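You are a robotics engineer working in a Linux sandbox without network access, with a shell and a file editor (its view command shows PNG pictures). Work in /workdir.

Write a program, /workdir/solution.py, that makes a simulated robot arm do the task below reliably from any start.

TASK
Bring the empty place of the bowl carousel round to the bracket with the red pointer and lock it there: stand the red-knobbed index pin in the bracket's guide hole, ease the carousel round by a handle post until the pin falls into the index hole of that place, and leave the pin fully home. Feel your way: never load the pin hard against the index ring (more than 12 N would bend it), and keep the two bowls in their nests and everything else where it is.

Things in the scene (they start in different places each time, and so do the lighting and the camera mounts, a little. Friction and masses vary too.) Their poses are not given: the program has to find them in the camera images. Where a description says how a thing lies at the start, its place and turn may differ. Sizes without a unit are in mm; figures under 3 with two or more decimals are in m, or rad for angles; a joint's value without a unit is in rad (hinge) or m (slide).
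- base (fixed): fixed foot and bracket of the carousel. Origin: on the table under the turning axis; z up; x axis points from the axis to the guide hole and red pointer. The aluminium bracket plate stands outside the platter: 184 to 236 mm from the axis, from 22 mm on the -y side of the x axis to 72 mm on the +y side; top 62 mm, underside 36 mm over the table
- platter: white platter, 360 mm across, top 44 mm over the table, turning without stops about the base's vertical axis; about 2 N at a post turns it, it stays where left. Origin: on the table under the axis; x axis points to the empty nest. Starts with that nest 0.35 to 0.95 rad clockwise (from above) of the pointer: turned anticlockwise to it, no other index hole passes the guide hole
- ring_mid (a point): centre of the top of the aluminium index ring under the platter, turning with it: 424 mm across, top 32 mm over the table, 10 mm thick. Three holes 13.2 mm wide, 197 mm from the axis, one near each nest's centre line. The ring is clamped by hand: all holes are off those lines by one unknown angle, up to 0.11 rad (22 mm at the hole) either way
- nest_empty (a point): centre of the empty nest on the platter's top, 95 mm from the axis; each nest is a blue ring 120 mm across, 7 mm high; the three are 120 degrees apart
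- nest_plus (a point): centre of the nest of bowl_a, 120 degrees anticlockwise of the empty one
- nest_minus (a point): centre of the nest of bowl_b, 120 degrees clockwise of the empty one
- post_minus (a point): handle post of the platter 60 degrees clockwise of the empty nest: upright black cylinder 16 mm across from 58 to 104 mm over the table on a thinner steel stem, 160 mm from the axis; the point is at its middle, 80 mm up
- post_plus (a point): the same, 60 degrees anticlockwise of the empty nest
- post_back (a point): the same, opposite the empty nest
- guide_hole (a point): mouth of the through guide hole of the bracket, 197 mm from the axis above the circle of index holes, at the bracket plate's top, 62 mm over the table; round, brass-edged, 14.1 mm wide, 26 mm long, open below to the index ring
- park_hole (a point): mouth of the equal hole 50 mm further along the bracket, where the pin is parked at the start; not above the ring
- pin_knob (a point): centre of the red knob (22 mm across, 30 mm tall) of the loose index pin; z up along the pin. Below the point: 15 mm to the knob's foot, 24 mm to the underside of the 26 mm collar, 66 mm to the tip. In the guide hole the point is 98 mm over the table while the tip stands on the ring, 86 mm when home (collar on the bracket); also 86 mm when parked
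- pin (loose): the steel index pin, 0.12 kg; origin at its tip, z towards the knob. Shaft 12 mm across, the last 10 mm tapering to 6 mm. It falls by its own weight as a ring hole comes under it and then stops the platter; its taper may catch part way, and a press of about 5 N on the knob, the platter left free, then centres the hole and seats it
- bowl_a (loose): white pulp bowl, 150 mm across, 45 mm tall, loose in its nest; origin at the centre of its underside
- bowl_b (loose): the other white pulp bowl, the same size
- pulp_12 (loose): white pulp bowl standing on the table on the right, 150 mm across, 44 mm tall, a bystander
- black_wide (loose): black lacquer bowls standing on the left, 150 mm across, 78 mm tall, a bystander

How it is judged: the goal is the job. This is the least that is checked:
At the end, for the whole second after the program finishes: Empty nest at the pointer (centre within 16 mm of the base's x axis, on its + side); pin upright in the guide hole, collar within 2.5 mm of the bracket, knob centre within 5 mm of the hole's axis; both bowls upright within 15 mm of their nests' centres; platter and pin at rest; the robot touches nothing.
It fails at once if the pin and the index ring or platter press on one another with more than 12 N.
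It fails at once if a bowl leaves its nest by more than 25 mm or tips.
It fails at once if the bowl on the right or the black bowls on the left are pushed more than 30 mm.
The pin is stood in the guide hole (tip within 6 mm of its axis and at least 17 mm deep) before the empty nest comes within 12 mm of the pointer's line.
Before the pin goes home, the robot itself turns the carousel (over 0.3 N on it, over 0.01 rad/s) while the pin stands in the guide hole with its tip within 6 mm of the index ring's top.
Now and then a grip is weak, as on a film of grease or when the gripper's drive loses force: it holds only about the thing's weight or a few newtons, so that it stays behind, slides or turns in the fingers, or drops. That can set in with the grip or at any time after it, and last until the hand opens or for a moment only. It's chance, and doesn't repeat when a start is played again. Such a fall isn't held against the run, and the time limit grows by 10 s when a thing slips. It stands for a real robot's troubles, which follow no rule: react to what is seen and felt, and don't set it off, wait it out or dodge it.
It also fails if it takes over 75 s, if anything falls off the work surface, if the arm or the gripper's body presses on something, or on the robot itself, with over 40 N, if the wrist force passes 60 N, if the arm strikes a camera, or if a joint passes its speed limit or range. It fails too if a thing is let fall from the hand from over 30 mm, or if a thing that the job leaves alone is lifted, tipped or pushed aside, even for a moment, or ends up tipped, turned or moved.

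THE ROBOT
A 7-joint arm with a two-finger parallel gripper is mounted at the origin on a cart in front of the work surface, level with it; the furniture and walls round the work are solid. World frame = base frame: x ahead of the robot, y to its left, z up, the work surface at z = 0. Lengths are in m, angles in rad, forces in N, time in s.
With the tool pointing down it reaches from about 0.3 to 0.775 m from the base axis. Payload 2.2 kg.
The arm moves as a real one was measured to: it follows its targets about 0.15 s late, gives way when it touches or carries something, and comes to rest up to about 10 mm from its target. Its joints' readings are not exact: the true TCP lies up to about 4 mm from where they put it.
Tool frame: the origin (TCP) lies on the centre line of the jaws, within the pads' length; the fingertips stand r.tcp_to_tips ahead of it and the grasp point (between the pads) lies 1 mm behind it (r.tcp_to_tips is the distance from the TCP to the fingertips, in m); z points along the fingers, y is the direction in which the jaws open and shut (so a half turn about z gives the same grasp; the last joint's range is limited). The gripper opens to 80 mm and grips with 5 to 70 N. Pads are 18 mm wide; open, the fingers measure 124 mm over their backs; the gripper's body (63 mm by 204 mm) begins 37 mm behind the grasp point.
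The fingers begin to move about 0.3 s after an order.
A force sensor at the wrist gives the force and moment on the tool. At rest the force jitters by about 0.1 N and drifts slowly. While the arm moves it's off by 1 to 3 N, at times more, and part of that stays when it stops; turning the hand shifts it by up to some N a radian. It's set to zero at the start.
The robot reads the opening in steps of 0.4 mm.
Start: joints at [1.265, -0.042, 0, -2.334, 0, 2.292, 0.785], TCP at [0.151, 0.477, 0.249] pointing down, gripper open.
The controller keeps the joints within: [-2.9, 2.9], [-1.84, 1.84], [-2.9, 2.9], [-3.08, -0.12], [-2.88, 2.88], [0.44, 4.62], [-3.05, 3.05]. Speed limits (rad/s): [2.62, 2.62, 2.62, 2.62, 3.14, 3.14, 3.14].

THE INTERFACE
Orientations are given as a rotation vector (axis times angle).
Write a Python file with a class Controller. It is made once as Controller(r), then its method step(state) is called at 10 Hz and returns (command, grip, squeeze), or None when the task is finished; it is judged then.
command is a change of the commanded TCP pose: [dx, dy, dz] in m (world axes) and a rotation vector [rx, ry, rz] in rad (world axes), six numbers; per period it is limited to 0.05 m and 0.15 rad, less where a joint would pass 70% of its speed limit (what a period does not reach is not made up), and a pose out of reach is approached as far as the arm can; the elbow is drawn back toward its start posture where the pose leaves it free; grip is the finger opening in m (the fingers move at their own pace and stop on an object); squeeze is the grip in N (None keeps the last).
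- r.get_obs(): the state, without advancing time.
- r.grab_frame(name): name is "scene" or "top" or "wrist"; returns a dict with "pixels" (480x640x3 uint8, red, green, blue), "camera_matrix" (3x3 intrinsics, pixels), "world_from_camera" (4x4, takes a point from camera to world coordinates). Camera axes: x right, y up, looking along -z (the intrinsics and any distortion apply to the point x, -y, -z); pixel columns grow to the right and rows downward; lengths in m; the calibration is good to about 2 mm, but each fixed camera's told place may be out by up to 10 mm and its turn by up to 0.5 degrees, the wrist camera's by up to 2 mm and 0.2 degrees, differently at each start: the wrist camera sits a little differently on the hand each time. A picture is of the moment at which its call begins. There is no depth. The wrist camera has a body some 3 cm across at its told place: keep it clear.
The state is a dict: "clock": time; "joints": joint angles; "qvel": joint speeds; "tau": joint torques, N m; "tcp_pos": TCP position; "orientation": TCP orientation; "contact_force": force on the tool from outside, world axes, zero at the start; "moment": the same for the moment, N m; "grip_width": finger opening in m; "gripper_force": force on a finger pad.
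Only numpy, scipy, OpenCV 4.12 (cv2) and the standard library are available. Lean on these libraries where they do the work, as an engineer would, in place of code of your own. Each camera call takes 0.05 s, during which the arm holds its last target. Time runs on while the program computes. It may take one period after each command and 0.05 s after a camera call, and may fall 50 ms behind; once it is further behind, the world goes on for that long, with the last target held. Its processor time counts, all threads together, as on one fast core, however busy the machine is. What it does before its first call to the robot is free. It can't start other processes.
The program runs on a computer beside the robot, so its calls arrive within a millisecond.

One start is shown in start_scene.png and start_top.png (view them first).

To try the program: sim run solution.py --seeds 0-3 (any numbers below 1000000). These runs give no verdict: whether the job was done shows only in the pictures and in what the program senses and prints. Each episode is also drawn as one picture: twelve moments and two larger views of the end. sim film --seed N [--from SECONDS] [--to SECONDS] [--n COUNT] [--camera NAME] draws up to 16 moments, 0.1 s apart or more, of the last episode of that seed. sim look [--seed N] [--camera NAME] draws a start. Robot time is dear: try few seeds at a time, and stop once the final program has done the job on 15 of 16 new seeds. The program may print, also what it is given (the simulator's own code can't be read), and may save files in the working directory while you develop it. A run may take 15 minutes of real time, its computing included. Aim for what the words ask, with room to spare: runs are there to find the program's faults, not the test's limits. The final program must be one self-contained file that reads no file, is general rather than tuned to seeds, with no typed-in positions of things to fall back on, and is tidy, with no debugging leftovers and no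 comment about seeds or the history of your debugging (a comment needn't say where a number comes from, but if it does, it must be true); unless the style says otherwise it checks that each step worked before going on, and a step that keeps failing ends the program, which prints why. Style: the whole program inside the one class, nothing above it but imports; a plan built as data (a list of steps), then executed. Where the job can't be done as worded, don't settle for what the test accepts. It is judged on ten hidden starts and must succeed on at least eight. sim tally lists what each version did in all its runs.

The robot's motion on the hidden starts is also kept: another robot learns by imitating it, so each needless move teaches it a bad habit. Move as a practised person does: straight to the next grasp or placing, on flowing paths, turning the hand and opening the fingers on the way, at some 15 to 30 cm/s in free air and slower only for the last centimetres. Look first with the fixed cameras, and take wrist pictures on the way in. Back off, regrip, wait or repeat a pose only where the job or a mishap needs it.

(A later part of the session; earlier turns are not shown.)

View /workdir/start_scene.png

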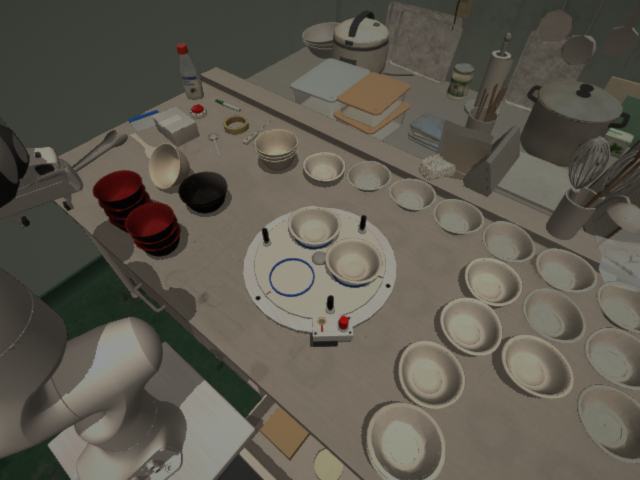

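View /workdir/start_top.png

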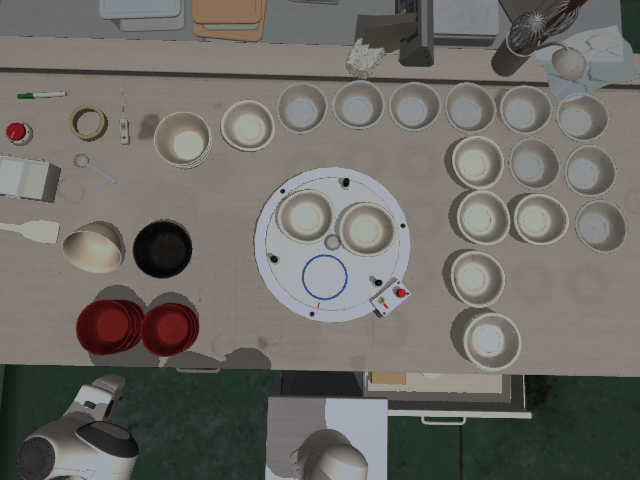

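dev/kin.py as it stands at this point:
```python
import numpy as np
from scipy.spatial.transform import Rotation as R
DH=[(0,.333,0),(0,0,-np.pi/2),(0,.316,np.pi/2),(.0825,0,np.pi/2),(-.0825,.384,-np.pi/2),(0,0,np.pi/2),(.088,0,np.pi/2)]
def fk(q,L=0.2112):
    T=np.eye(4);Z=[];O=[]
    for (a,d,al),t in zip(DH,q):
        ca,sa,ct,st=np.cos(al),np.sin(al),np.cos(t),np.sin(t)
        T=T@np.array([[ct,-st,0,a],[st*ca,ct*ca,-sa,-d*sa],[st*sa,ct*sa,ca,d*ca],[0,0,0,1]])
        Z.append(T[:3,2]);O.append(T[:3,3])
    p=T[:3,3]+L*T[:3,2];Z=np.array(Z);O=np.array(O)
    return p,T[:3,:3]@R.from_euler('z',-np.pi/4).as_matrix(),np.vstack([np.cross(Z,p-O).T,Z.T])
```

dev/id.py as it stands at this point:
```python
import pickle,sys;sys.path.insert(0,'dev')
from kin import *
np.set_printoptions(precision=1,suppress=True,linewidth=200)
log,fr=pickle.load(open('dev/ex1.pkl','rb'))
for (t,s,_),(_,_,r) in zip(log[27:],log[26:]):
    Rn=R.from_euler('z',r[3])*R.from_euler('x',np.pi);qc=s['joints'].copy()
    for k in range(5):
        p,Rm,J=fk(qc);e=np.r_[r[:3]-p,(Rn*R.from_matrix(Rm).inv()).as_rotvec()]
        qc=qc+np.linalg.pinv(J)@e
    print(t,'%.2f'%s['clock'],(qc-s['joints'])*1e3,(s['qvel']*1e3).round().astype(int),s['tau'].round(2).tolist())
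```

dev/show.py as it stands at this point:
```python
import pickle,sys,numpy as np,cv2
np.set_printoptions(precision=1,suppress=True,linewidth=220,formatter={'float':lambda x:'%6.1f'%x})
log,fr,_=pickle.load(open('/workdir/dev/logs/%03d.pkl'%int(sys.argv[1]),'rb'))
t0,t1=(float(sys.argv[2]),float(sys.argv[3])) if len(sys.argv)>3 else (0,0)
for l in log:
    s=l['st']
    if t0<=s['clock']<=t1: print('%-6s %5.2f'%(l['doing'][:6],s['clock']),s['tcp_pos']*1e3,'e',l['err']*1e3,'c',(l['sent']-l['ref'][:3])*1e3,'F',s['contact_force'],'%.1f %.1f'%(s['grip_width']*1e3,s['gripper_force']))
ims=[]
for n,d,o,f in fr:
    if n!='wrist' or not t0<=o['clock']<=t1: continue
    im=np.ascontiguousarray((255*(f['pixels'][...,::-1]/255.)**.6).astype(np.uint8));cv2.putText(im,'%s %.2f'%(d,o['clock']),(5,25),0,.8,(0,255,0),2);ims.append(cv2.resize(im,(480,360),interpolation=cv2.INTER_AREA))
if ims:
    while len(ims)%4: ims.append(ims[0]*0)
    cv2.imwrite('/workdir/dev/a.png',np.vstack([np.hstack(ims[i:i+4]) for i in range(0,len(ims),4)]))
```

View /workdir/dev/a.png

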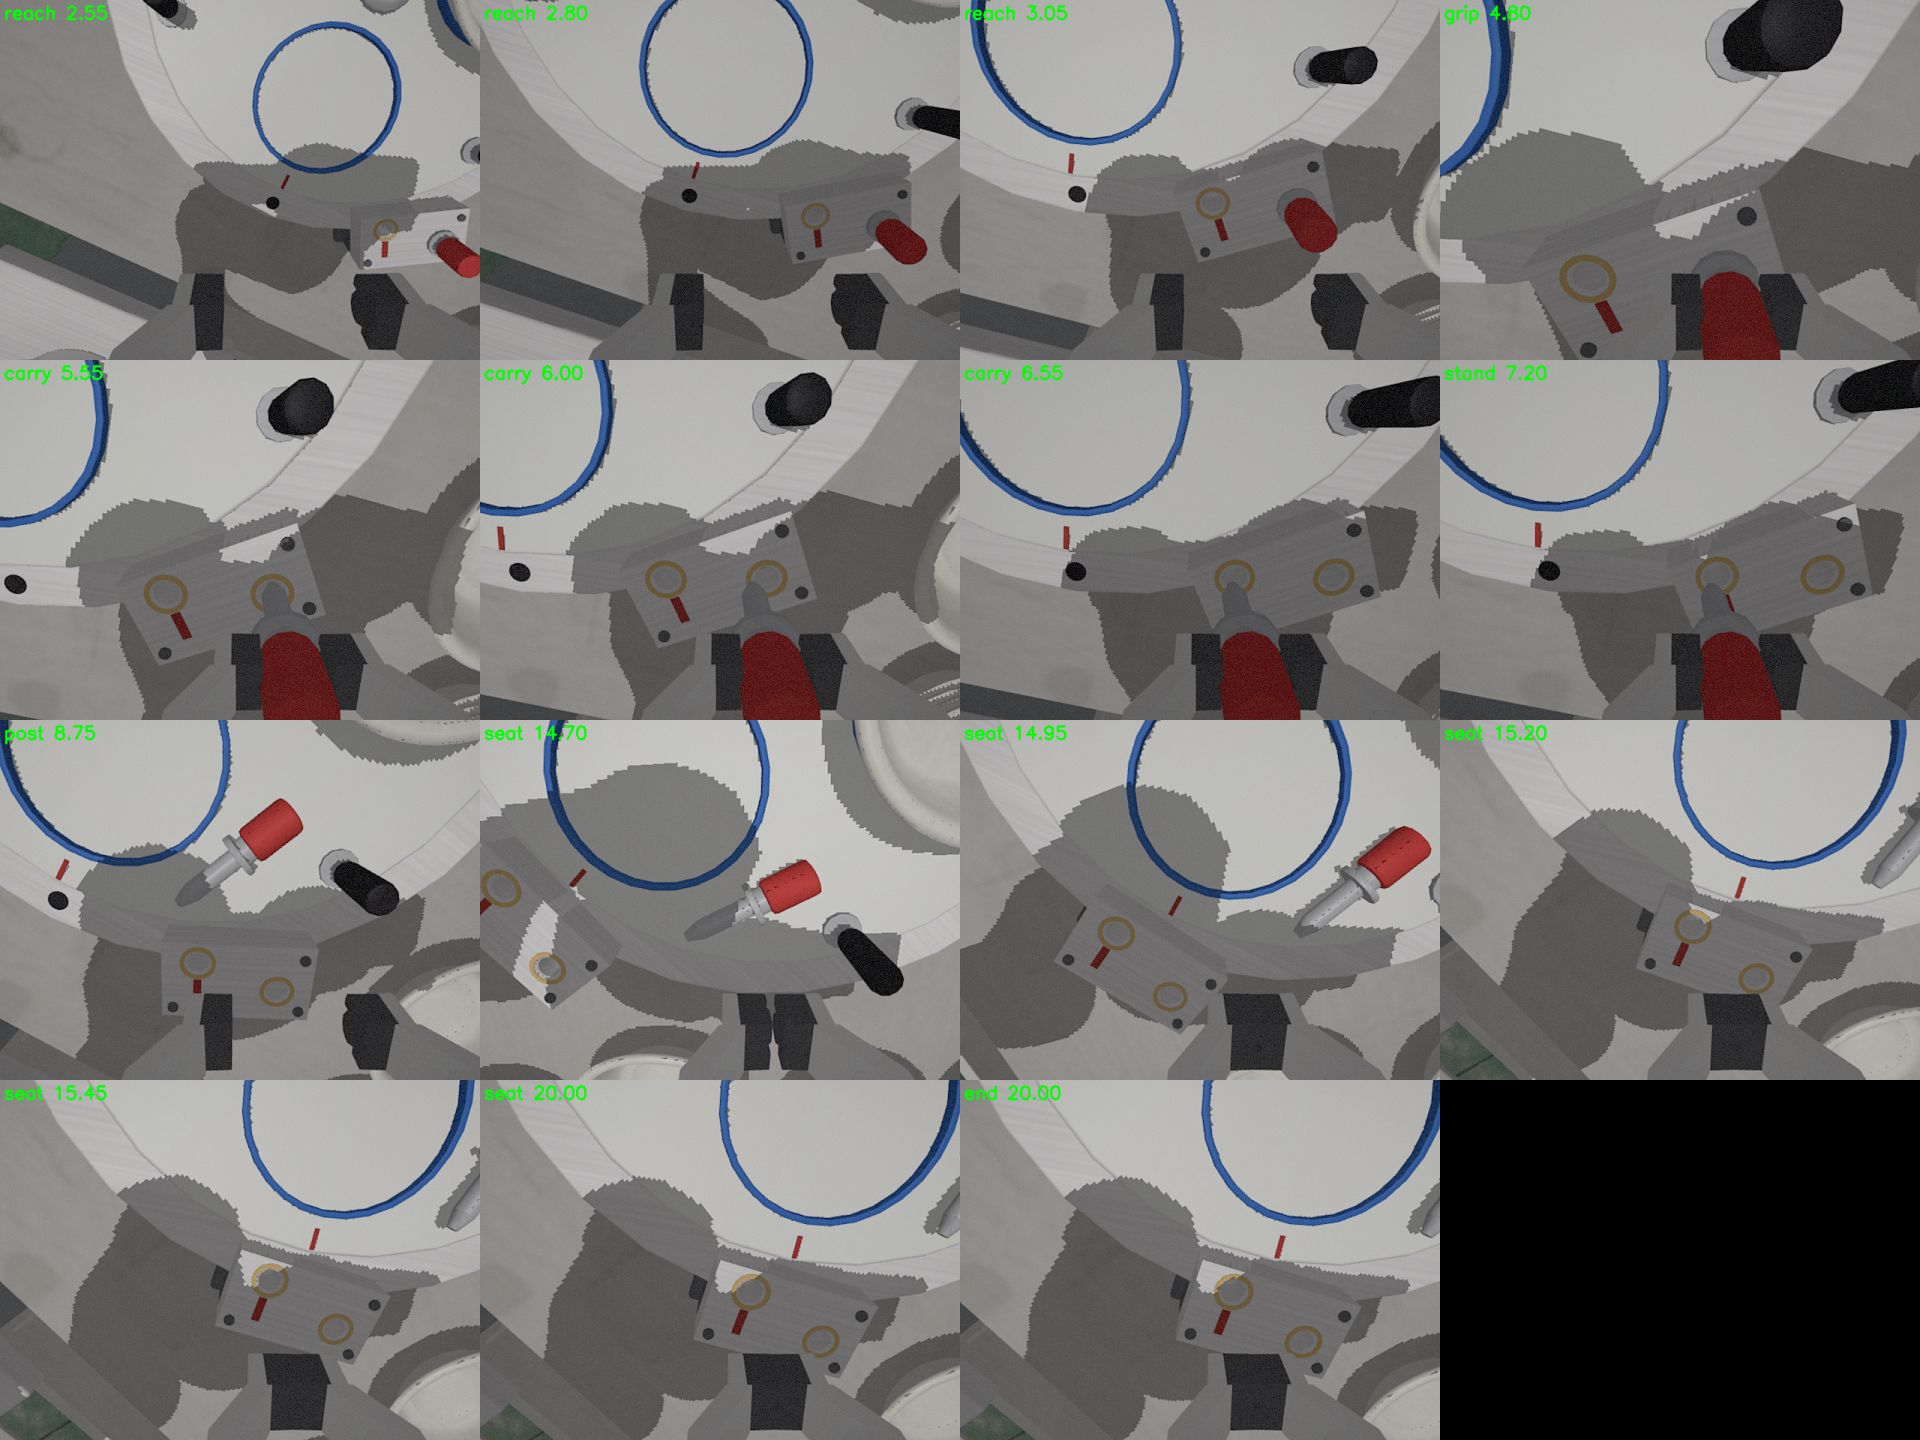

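```bash
cd /workdir; cat > dev/id2.py <<'E'
import pickle,sys;sys.path.insert(0,'dev')
from kin import *
from scipy.optimize import least_squares
def load(k):
    if k<0:
        log,_=pickle.load(open('dev/ex1.pkl','rb'))
        S=[s for _,s,_ in log];X=[(r[:3],R.from_euler('ZX',[r[3],np.pi])) for _,_,r in log]
        t=np.array([s['clock'] for s in S]);ti=np.r_[t[1:]-.1,t[-1]]
    else:
        log,_,_=pickle.load(open('dev/logs/%03d.pkl'%k,'rb'));S=[l['st'] for l in log];X=[]
        t=ti=np.array([s['clock'] for s in S]);cur=R.from_rotvec(S[0]['orientation'])
        for l in log:
            if 'sentR' in l: cur=R.from_rotvec(l['sentR'])
            else:
                e=fk(l['st']['joints'])[2]@l['push']+l['trim'];w=(R.from_rotvec(e[3:])*R.from_euler('ZX',[l['ref'][3],np.pi])*cur.inv()).as_rotvec()
                cur=R.from_rotvec(w*min(1,.149/(np.linalg.norm(w)+1e-9)))*cur
            X.append((l['sent'],cur))
    return t,ti,S,X
def ikseq(S,X,g,sub=1,mode=0):
    q0=np.array([1.265,-0.042,0,-2.334,0,2.292,0.785]);qc=S[0]['joints'].copy();out=[]
    for (p_,R_) in X:
        J=fk(qc)[2];N=np.eye(7)-np.linalg.pinv(J)@J
        w=(q0-qc)*([0,0,1,0,0,0,0] if mode else 1)
        qc=qc+g*N@w
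        for k in range(4):
            p,Rm,J=fk(qc);qc=qc+np.linalg.pinv(J)@np.r_[p_-p,(R_*R.from_matrix(Rm).inv()).as_rotvec()]
        out.append(qc)
    return np.array(out)
if __name__=='__main__':
  import matplotlib;matplotlib.use('Agg');import matplotlib.pyplot as plt
  fig,ax=plt.subplots(7,2,figsize=(20,18))
  for c,k in enumerate((-1,0)):
    t,ti,S,X=load(k);Q=np.array([s['joints'] for s in S])
    for mode in (0,1):
      s=least_squares(lambda g:ikseq(S,X,g[0],mode=mode)[:-3,2]-Q[3:,2],[.05]);print(k,mode,s.x,np.std(s.fun))
    QC=ikseq(S,X,s.x[0],mode=1)
    for j in range(7): ax[j,c].plot(ti[30:],QC[30:,j],'.-',t[30:],Q[30:,j],'.-')
  plt.tight_layout();plt.savefig('dev/a.png',dpi=80)
E
python3 dev/id2.py
```

View /workdir/dev/a.png

```text
Traceback (most recent call last):
  File "/workdir/dev/id2.py", line 30, in <module>
    import matplotlib;matplotlib.use('Agg');import matplotlib.pyplot as plt
    ^^^^^^^^^^^^^^^^^
ModuleNotFoundError: No module named 'matplotlib'
```

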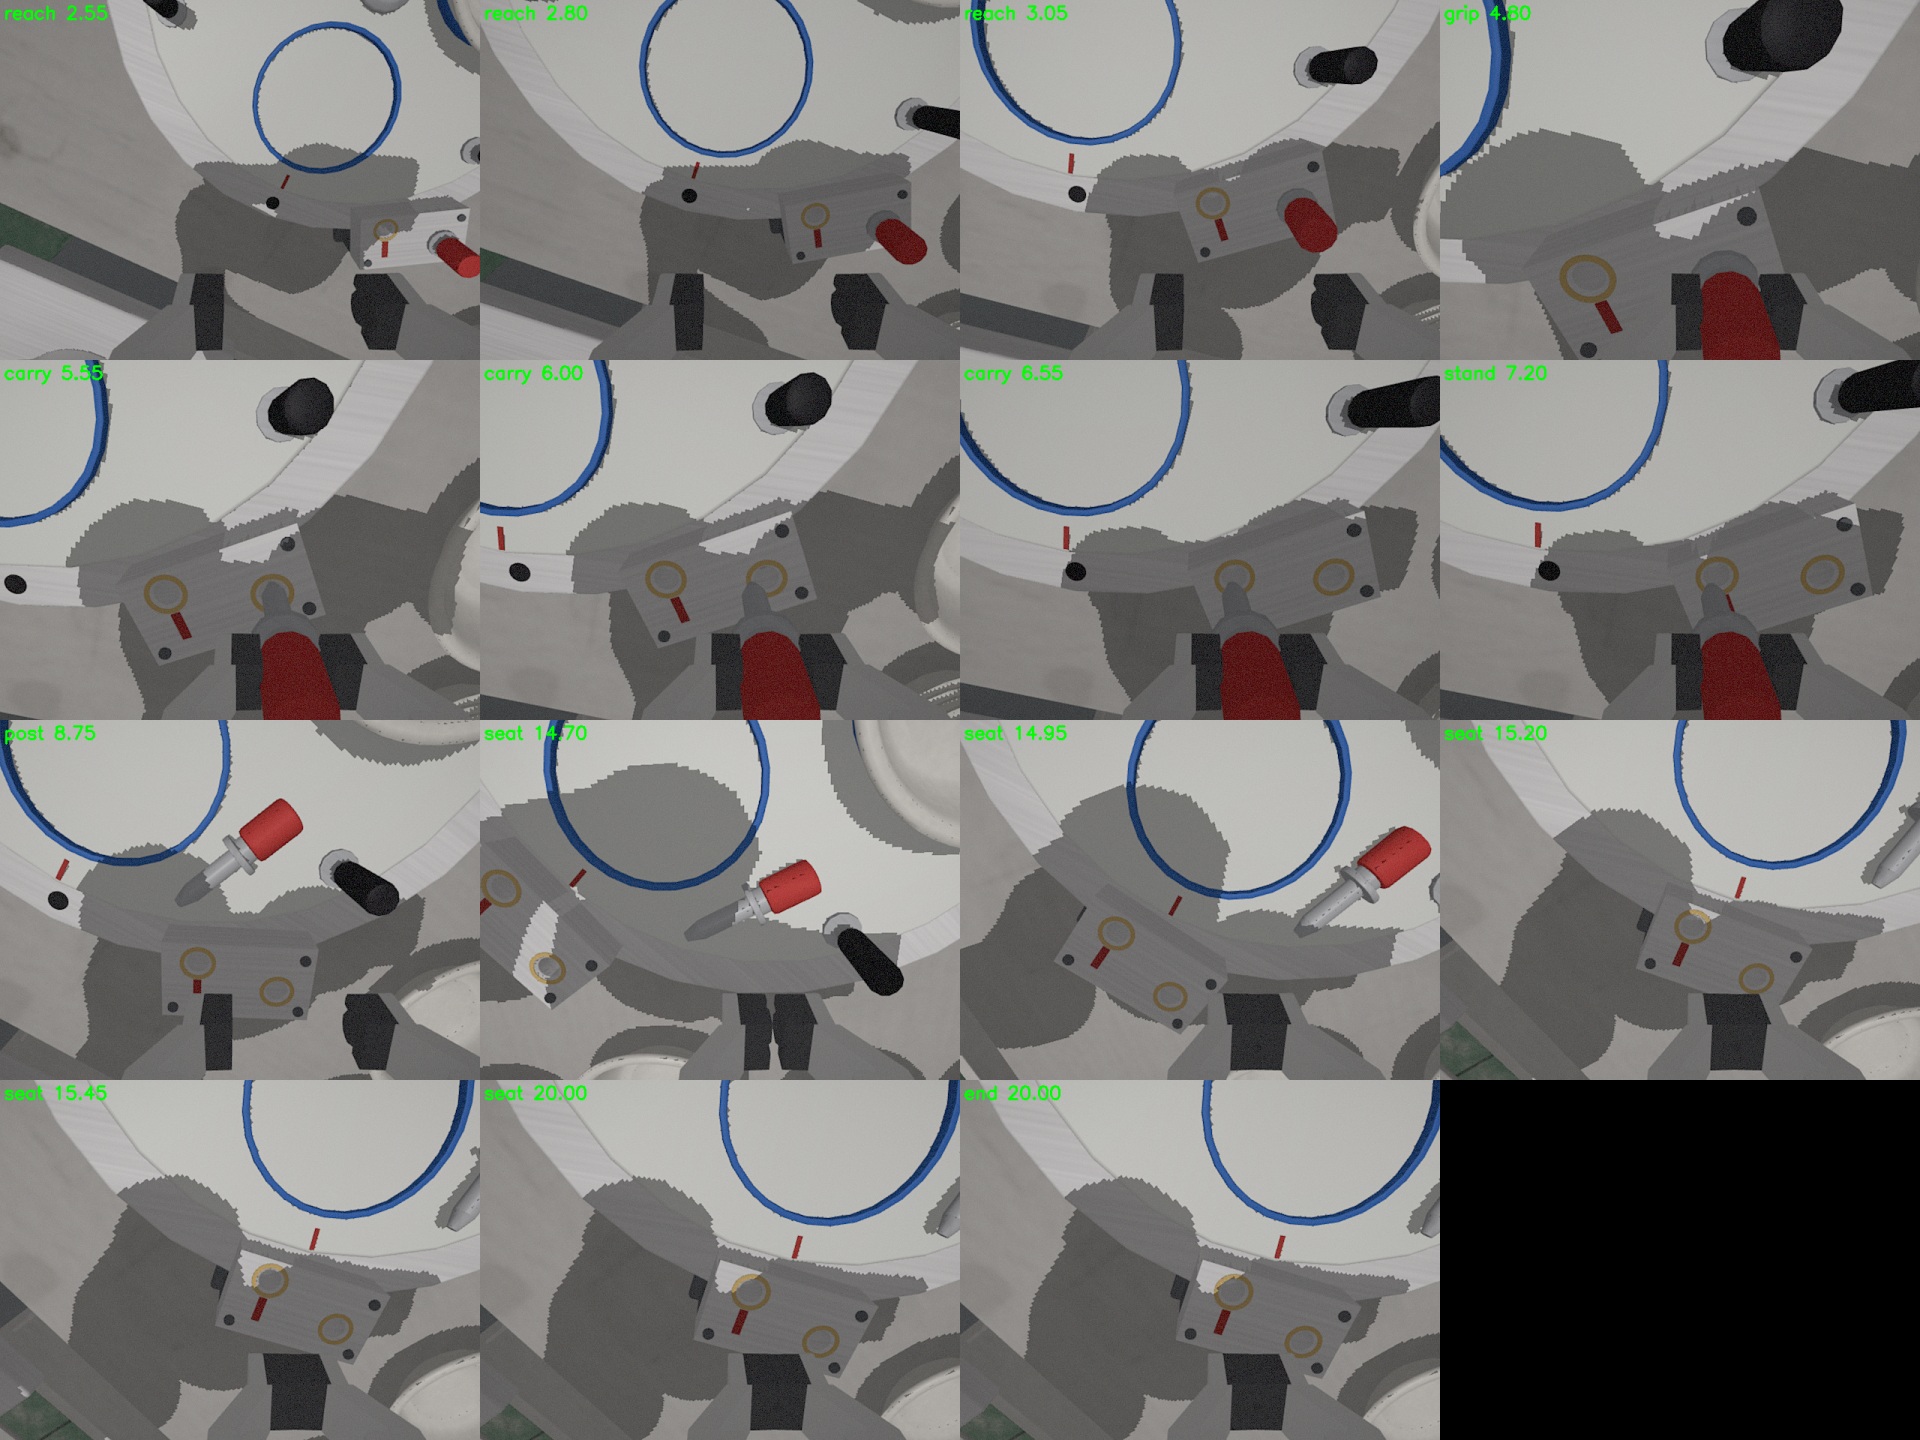

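```bash
cd /workdir; cat > dev/plot.py <<'E'
import cv2,numpy as np
COL=[(200,0,0),(0,0,220),(0,150,0),(0,150,200),(150,0,150),(90,90,90)]
def panel(series,title='',W=900,H=220):
    im=np.full((H,W,3),255,np.uint8)
    xs=np.concatenate([s[0] for s in series]);ys=np.concatenate([s[1] for s in series]);x0,x1,y0,y1=xs.min(),xs.max(),ys.min(),ys.max()+1e-9
    f=lambda x,y:np.c_[(np.asarray(x)-x0)/(x1-x0)*(W-60)+55,H-15-(np.asarray(y)-y0)/(y1-y0)*(H-30)].astype(np.int32)
    for x in np.arange(np.ceil(x0),x1): p=f([x,x],[y0,y1]);cv2.line(im,tuple(p[0]),tuple(p[1]),(225,)*3);cv2.putText(im,'%d'%x,(p[0,0],H-2),0,.4,0)
    st=10**np.floor(np.log10((y1-y0)/2.5));st*=2 if (y1-y0)/st>10 else 1
    for y in np.arange(np.ceil(y0/st)*st,y1,st): p=f([x0,x1],[y,y]);cv2.line(im,tuple(p[0]),tuple(p[1]),(225 if abs(y)>1e-9 else 120,)*3);cv2.putText(im,'%.4g'%round(y,6),(0,p[0,1]),0,.4,0)
    for s,c in zip(series,COL): cv2.polylines(im,[f(*s)],False,c,1,cv2.LINE_AA)
    cv2.putText(im,title,(60,14),0,.5,0);return im
E
python3 - <<'E'
s=open('/workdir/dev/id2.py').read()
s=s[:s.index("if __name__")]+'''if __name__=='__main__':
  from plot import *
  cols=[]
  for c,k in enumerate((-1,0)):
    t,ti,S,X=load(k);Q=np.array([s['joints'] for s in S]);res=[]
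    for mode in (0,1):
      s=least_squares(lambda g:ikseq(S,X,g[0],mode=mode)[:-3,2]-Q[3:,2],[.05]);print(k,mode,s.x,np.std(s.fun));res.append((s.cost,s.x[0],mode))
    _,g,mode=min(res);QC=ikseq(S,X,g,mode=mode)
    sl=slice(30,None) if k<0 else slice(140,None)
    cols.append(np.vstack([panel([(ti[sl],QC[sl,j]*1e3),(t[sl],Q[sl,j]*1e3)],'j%d'%(j+1)) for j in range(7)]))
  cv2.imwrite('dev/a.png',np.hstack(cols))
'''
open('/workdir/dev/id2.py','w').write(s)
E
python3 dev/id2.py; which gcc cc g++; python3 -c "import numba"
```

View /workdir/dev/a.png

```text
-1 0 [1.66183794] 0.22565298976958073
-1 1 [0.07534424] 0.015257866894150233
0 0 [0.06344974] 0.1775382555217128
0 1 [0.08250003] 0.013958161686551531
which: no gcc in (/usr/local/sbin:/usr/local/bin:/usr/sbin:/usr/bin:/sbin:/bin)
which: no cc in (/usr/local/sbin:/usr/local/bin:/usr/sbin:/usr/bin:/sbin:/bin)
which: no g++ in (/usr/local/sbin:/usr/local/bin:/usr/sbin:/usr/bin:/sbin:/bin)
Traceback (most recent call last):
  File "<string>", line 1, in <module>
    import numba
ModuleNotFoundError: No module named 'numba'
```

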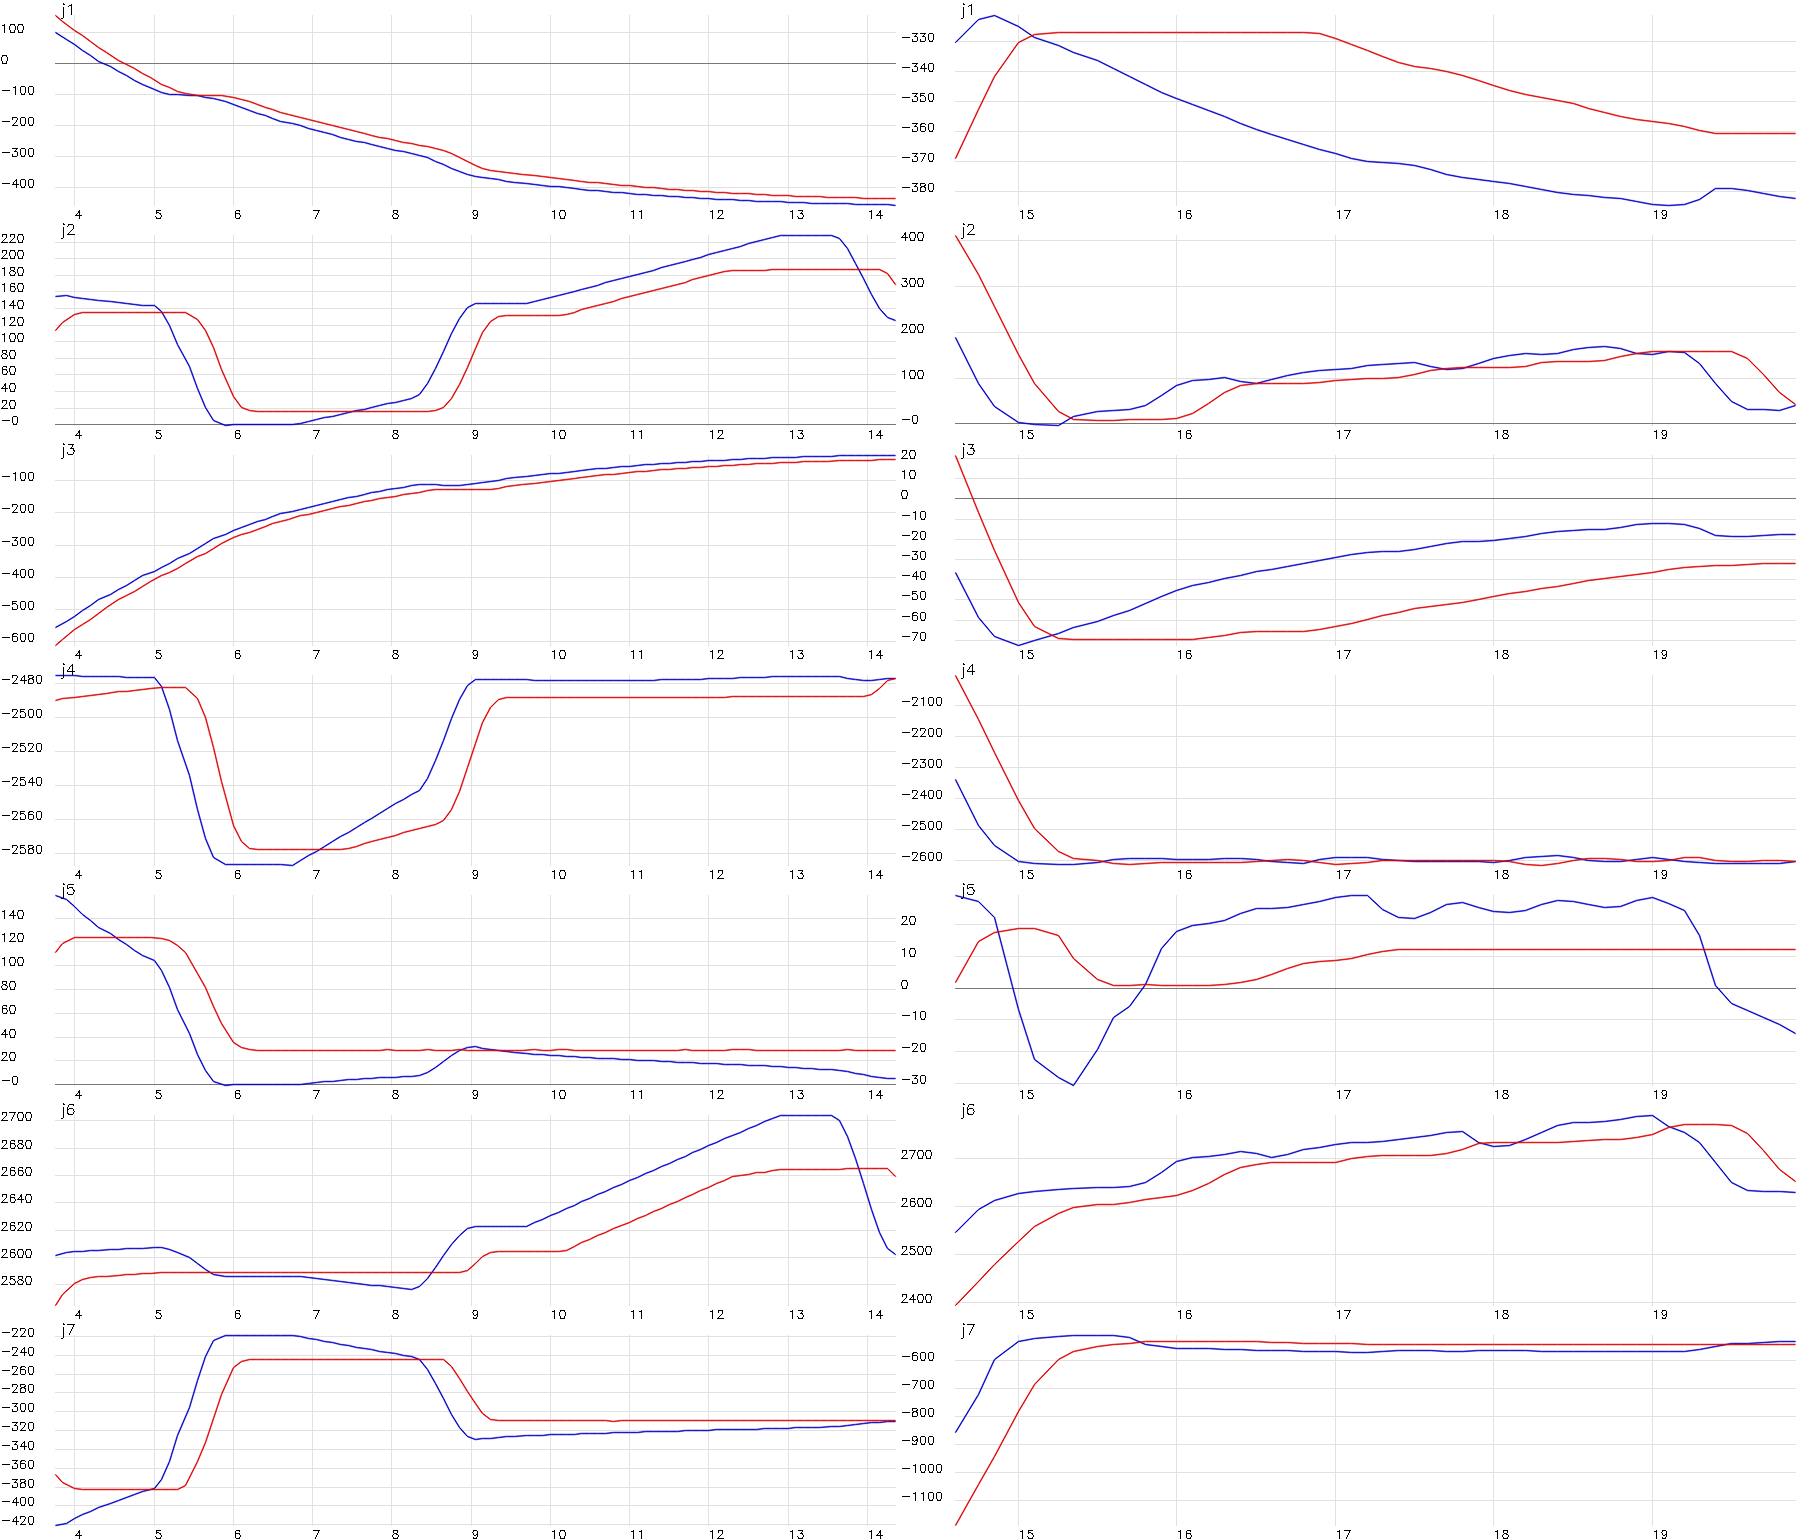

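```bash
cd /workdir; cat >> dev/kin.py <<'E'
def frames(q):
    T=np.eye(4);out=[]
    for (a,d,al),t in zip(DH,q):
        ca,sa,ct,st=np.cos(al),np.sin(al),np.cos(t),np.sin(t)
        T=T@np.array([[ct,-st,0,a],[st*ca,ct*ca,-sa,-d*sa],[st*sa,ct*sa,ca,d*ca],[0,0,0,1]]);out.append(T)
    return out
E
cat > dev/id3.py <<'E'
import sys;sys.path.insert(0,'dev')
from id2 import *
np.set_printoptions(precision=3,suppress=True,linewidth=200)
data=[]
for k,ok in ((-1,lambda t:(t<12.2)|(t>14.1)),(0,lambda t:(t<4.7)|((t>7.8)&(t<9.9))|(t>13.5))):
    t,ti,S,X=load(k);G=[]
    for s in S:
        F=frames(s['joints']);A=np.zeros((7,28))
        for i in range(7):
            for j in range(i+1):
                z=F[j][:3,2];A[j,4*i]=np.cross(z,F[i][:3,3]-F[j][:3,3])[2]
                for a in range(3):A[j,4*i+1+a]=np.cross(z,F[i][:3,a])[2]
        G.append(A)
    data.append((t,ti,S,X,G,ok(t)))
def ikseq2(S,X,g,lim):
    qc=S[0]['joints'].copy();out=[]
    for (p_,R_) in X:
        for k in range(3):
            p,Rm,J=fk(qc);Jp=np.linalg.pinv(J);qc=qc+Jp@np.r_[p_-p,(R_*R.from_matrix(Rm).inv()).as_rotvec()]
            if k==0: qc=qc+np.clip(-g*qc[2],-lim,lim)*(np.eye(7)-Jp@J)[:,2]
        out.append(qc)
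    return np.array(out)
def fit(x,v=False):
    g,lim,dl,L,tf=x;A=[];b=[]
    for t,ti,S,X,G,ok in data:
        QC=ikseq2(S,X,g,lim)
        kn=np.ravel(np.c_[ti,ti+.0999]);kv=np.stack([np.r_[QC[:1],QC[:-1]],QC],1).reshape(-1,7)
        w=np.linspace(0,4,17);ww=np.exp(-w);ww/=ww.sum()
        U=np.array([sum(a*np.interp(t-dl-u*tf,kn,kv[:,j]) for u,a in zip(w,ww)) for j in range(7)]).T
        for i,s in enumerate(S):
            if not ok[i]:continue
            J=fk(s['joints'],L)[2];e=U[i]-s['joints'];qd=s['qvel'];Jt,Jr=J[:3].T@J[:3],J[3:].T@J[3:]
            W=np.array([1,1,1,1,2,2,4])[:,None]/(1+3*np.abs(qd).max())
            A.append(W*np.c_[np.diag(e),Jt@e,Jr@e,-np.diag(qd),-Jt@qd,-Jr@qd,G[i]]);b.append(W[:,0]*s['tau'])
    A=np.vstack(A);b=np.concatenate(b);p=np.linalg.lstsq(A,b,rcond=1e-6)[0];r=A@p-b
    if v:print(x,'\nK',p[:9],'\nD',p[9:18],r.reshape(-1,7).std(0));return p
    return r
if __name__=='__main__':
  s=least_squares(fit,[.08,.1,.02,.15,.03],diff_step=1e-2,x_scale=[.01,.01,.01,.05,.01],max_nfev=15);p=fit(s.x,True)
  t,ti,S,X,G,ok=data[1]
  T=np.vstack([np.array([s['tau']-g@p[18:] for s,g in zip(d[2],d[4])])[d[5]] for d in data]);V=np.vstack([np.array([s['qvel'] for s in d[2]])[d[5]] for d in data])
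  for j in range(7): print(j+1,[np.median(T[m,j]).round(2) if m.any() else None for m in [(V[:,j]>a)&(V[:,j]<b) for a,b in ((-1,-.2),(-.2,-.06),(-.06,-.012),(.012,.06),(.06,.2),(.2,1))]])
E
python3 dev/id3.py
```

```text
[ 0.085  0.052  0.076  0.106 -0.014] 
K [ 15.388  30.954  38.277  16.47   35.218  25.155  10.562 713.768  14.075] 
D [ 3.107  6.144  4.061  4.447  3.364  2.28   1.339 34.779  1.787] [0.235 0.097 0.236 0.114 0.14  0.11  0.071]
1 [np.float64(-1.08), np.float64(-1.06), np.float64(-1.1), np.float64(0.81), np.float64(0.67), None]
2 [np.float64(-1.87), np.float64(-1.7), np.float64(-2.33), np.float64(1.13), np.float64(0.92), np.float64(0.94)]
3 [np.float64(-0.78), np.float64(-1.0), np.float64(-1.18), np.float64(0.75), np.float64(0.82), np.float64(0.78)]
4 [np.float64(-0.21), np.float64(-0.24), np.float64(-0.52), np.float64(1.21), np.float64(1.15), np.float64(1.22)]
5 [np.float64(-1.02), np.float64(-0.94), np.float64(-1.02), np.float64(0.67), np.float64(0.56), np.float64(0.76)]
6 [np.float64(-0.74), np.float64(-0.76), np.float64(-0.63), np.float64(0.94), np.float64(0.97), np.float64(0.98)]
7 [np.float64(-0.36), np.float64(-0.36), np.float64(-0.37), np.float64(0.38), np.float64(0.37), np.float64(0.4)]
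```

```bash
cd /workdir; cat > dev/sur.py <<'E'
import sys;sys.path.insert(0,'/workdir/dev')
from kin import *
MS=[4.97,.647,3.23,3.59,1.23,1.67,1.55];CS=np.array([(.004,.002,-.048),(-.003,-.029,.003),(.028,.039,-.067),(-.053,.104,.027),(-.012,.041,-.038),(.06,-.014,-.01),(0,0,.1)]);IS=[.02,.02,.03,.025,.025,.004,.008]
KQ=np.array([40,30,50,25,35,25,10.]);DQ=np.array([4,6,5,5,3,2,1.])
P0=dict(fr=np.array([.95,1.4,.85,.72,.8,.85,.37]),off=np.zeros(7),arm=np.full(7,.1),delay=.06,g=.085,lim=.06,ds=1.,L=.107)
class Arm:
    dt=.01
    def __init__(s,q,**P):
        s.P={**P0,**P};s.q=np.array(q,float);s.v=np.zeros(7);s.qc=s.q.copy();s.t=0;s.kt=[-1,0];s.kq=[s.q.copy(),s.q.copy()];s.f=np.zeros(7);s.F=np.zeros(3)
    def target(s,p_,R_):
        qc=s.qc
        for k in range(3):
            p,Rm,J=fk(qc);Jp=np.linalg.pinv(J);qc=qc+Jp@np.r_[p_-p,(R_*R.from_matrix(Rm).inv()).as_rotvec()]
            if k==0: qc=qc+np.clip(-s.P['g']*qc[2],-s.P['lim'],s.P['lim'])*(np.eye(7)-Jp@J)[:,2]
        s.kt=s.kt[-10:]+[s.t+1e-6,s.t+.0999];s.kq=s.kq[-10:]+[s.qc,qc];s.qc=qc
    def run(s,T,ext=None):
        n=int(round(T/s.dt));P=s.P;dt=s.dt
        if n==0:return
        F=frames(s.q);Z=np.array([f[:3,2] for f in F]);O=np.array([f[:3,3] for f in F]);M=np.diag(P['arm']).copy()
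        for i in range(7):
            m=(np.arange(7)<=i)[:,None];Jv=np.cross(Z,O[i]+F[i][:3,:3]@CS[i]-O)*m;Jw=Z*m;M+=MS[i]*Jv@Jv.T+IS[i]*Jw@Jw.T
        Jt=np.cross(Z,O[6]+P['L']*Z[6]-O);K=np.diag(KQ)+750*Jt@Jt.T+15*Z@Z.T;D=(np.diag(DQ)+37*Jt@Jt.T+2*Z@Z.T)*P['ds']
        A=np.linalg.inv(M+dt*D);kq=np.array(s.kq);tt=s.t+dt*(np.arange(n)+.5)-P['delay'];U=np.array([np.interp(tt,s.kt,kq[:,j]) for j in range(7)]).T
        fr=P['fr']*dt;f=s.f;Ad=np.diag(A)
        for u in U:
            v=A@(M@s.v+dt*(K@(u-s.q-.5*dt*s.v)+P['off']))+A@f
            for it in range(3):
                for j in range(7):
                    g=min(max(f[j]-v[j]/Ad[j],-fr[j]),fr[j])
                    if g!=f[j]: v=v+A[j]*(g-f[j]);f[j]=g
            s.v=v;s.q=s.q+dt*v
        s.t+=n*dt
    def obs(s):
        p,Rm,J=fk(s.q);return dict(clock=s.t,joints=s.q.copy(),qvel=s.v+np.random.randn(7)*.0015,tcp_pos=p,orientation=R.from_matrix(Rm).as_rotvec(),contact_force=np.zeros(3))
def replay(d,**P):
    t,ti,S,X,ok=d;a=Arm(S[0]['joints'],**P);a.t=ti[0];a.kt=[-1,ti[0]];E=[]
    for i in range(len(t)):
        if t[i]<=ti[i]+1e-6: a.run(t[i]-a.t)
        if not ok[i]: a.q=S[i]['joints'].copy();a.v=S[i]['qvel'].copy()
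        E.append(a.q-S[i]['joints']);a.run(ti[i]-a.t);a.target(*X[i])
    return np.array(E)
if __name__=='__main__':
    from id2 import load,least_squares
    from plot import *
    from multiprocessing import Pool
    np.set_printoptions(precision=3,suppress=True,linewidth=200)
    DS=[]
    for k,ok in ((-1,lambda t:(t<12.2)|(t>14.1)),(0,lambda t:(t<4.7)|((t>7.8)&(t<9.9))|(t>13.5))):
        d=load(k);DS.append((*d,ok(d[0])))
    JS=[np.array([fk(s['joints'])[2] for s in d[2]]) for d in DS]
    def un(x): return dict(fr=x[:7],off=x[7:14],arm=np.r_[[x[14]]*4,[x[15]]*3],delay=x[16],g=x[17],lim=x[18],ds=x[19],L=x[20])
    def res(x):
        o=[]
        for d,J in zip(DS,JS):
            E=replay(d,**un(x));o+=[(np.einsum('nij,nj->ni',J,E)*[1,1,1,.2,.2,.1]*1e3).ravel(),E.ravel()*50]
        return np.concatenate(o)
    x0=np.r_[P0['fr'],np.zeros(7),.1,.1,.06,.085,.06,1,.107];h=np.r_[[.03]*14,.02,.02,.003,.002,.002,.02,.01]
    with Pool(4) as pool:
        def jac(x):
            r=pool.map(res,[x]+[x+h*e for e in np.eye(len(x))]);return ((np.array(r[1:])-r[0])/h[:,None]).T
        s=least_squares(res,x0,jac,x_scale=h,loss='soft_l1',max_nfev=12,bounds=(np.r_[[0]*7,[-1]*7,[0]*7],np.inf))
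    print(un(s.x),np.std(res(x0)),np.std(s.fun));import pickle;pickle.dump(un(s.x),open('dev/P.pkl','wb'))
    cv2.imwrite('dev/a.png',np.vstack([panel([(d[0],e) for e in np.einsum('nij,nj->in',J,replay(d,**un(s.x)))[:3]*1e3],W=1400,H=300) for d,J in zip(DS,JS)]))
E
OMP_NUM_THREADS=1 OPENBLAS_NUM_THREADS=1 python3 dev/sur.py
```

View /workdir/dev/a.png

```text
{'fr': array([0.789, 1.46 , 0.687, 0.801, 0.876, 0.874, 0.414]), 'off': array([ 0.916,  0.503,  0.072, -0.565,  0.124, -0.153,  0.032]), 'arm': array([0.185, 0.185, 0.185, 0.185, 0.054, 0.054, 0.054]), 'delay': np.float64(0.06317631047243172), 'g': np.float64(0.08137733135006234), 'lim': np.float64(0.05186210485357333), 'ds': np.float64(1.0728061020818114), 'L': np.float64(0.110533644581852)} 0.7642006938203182 0.2685613386743156
```

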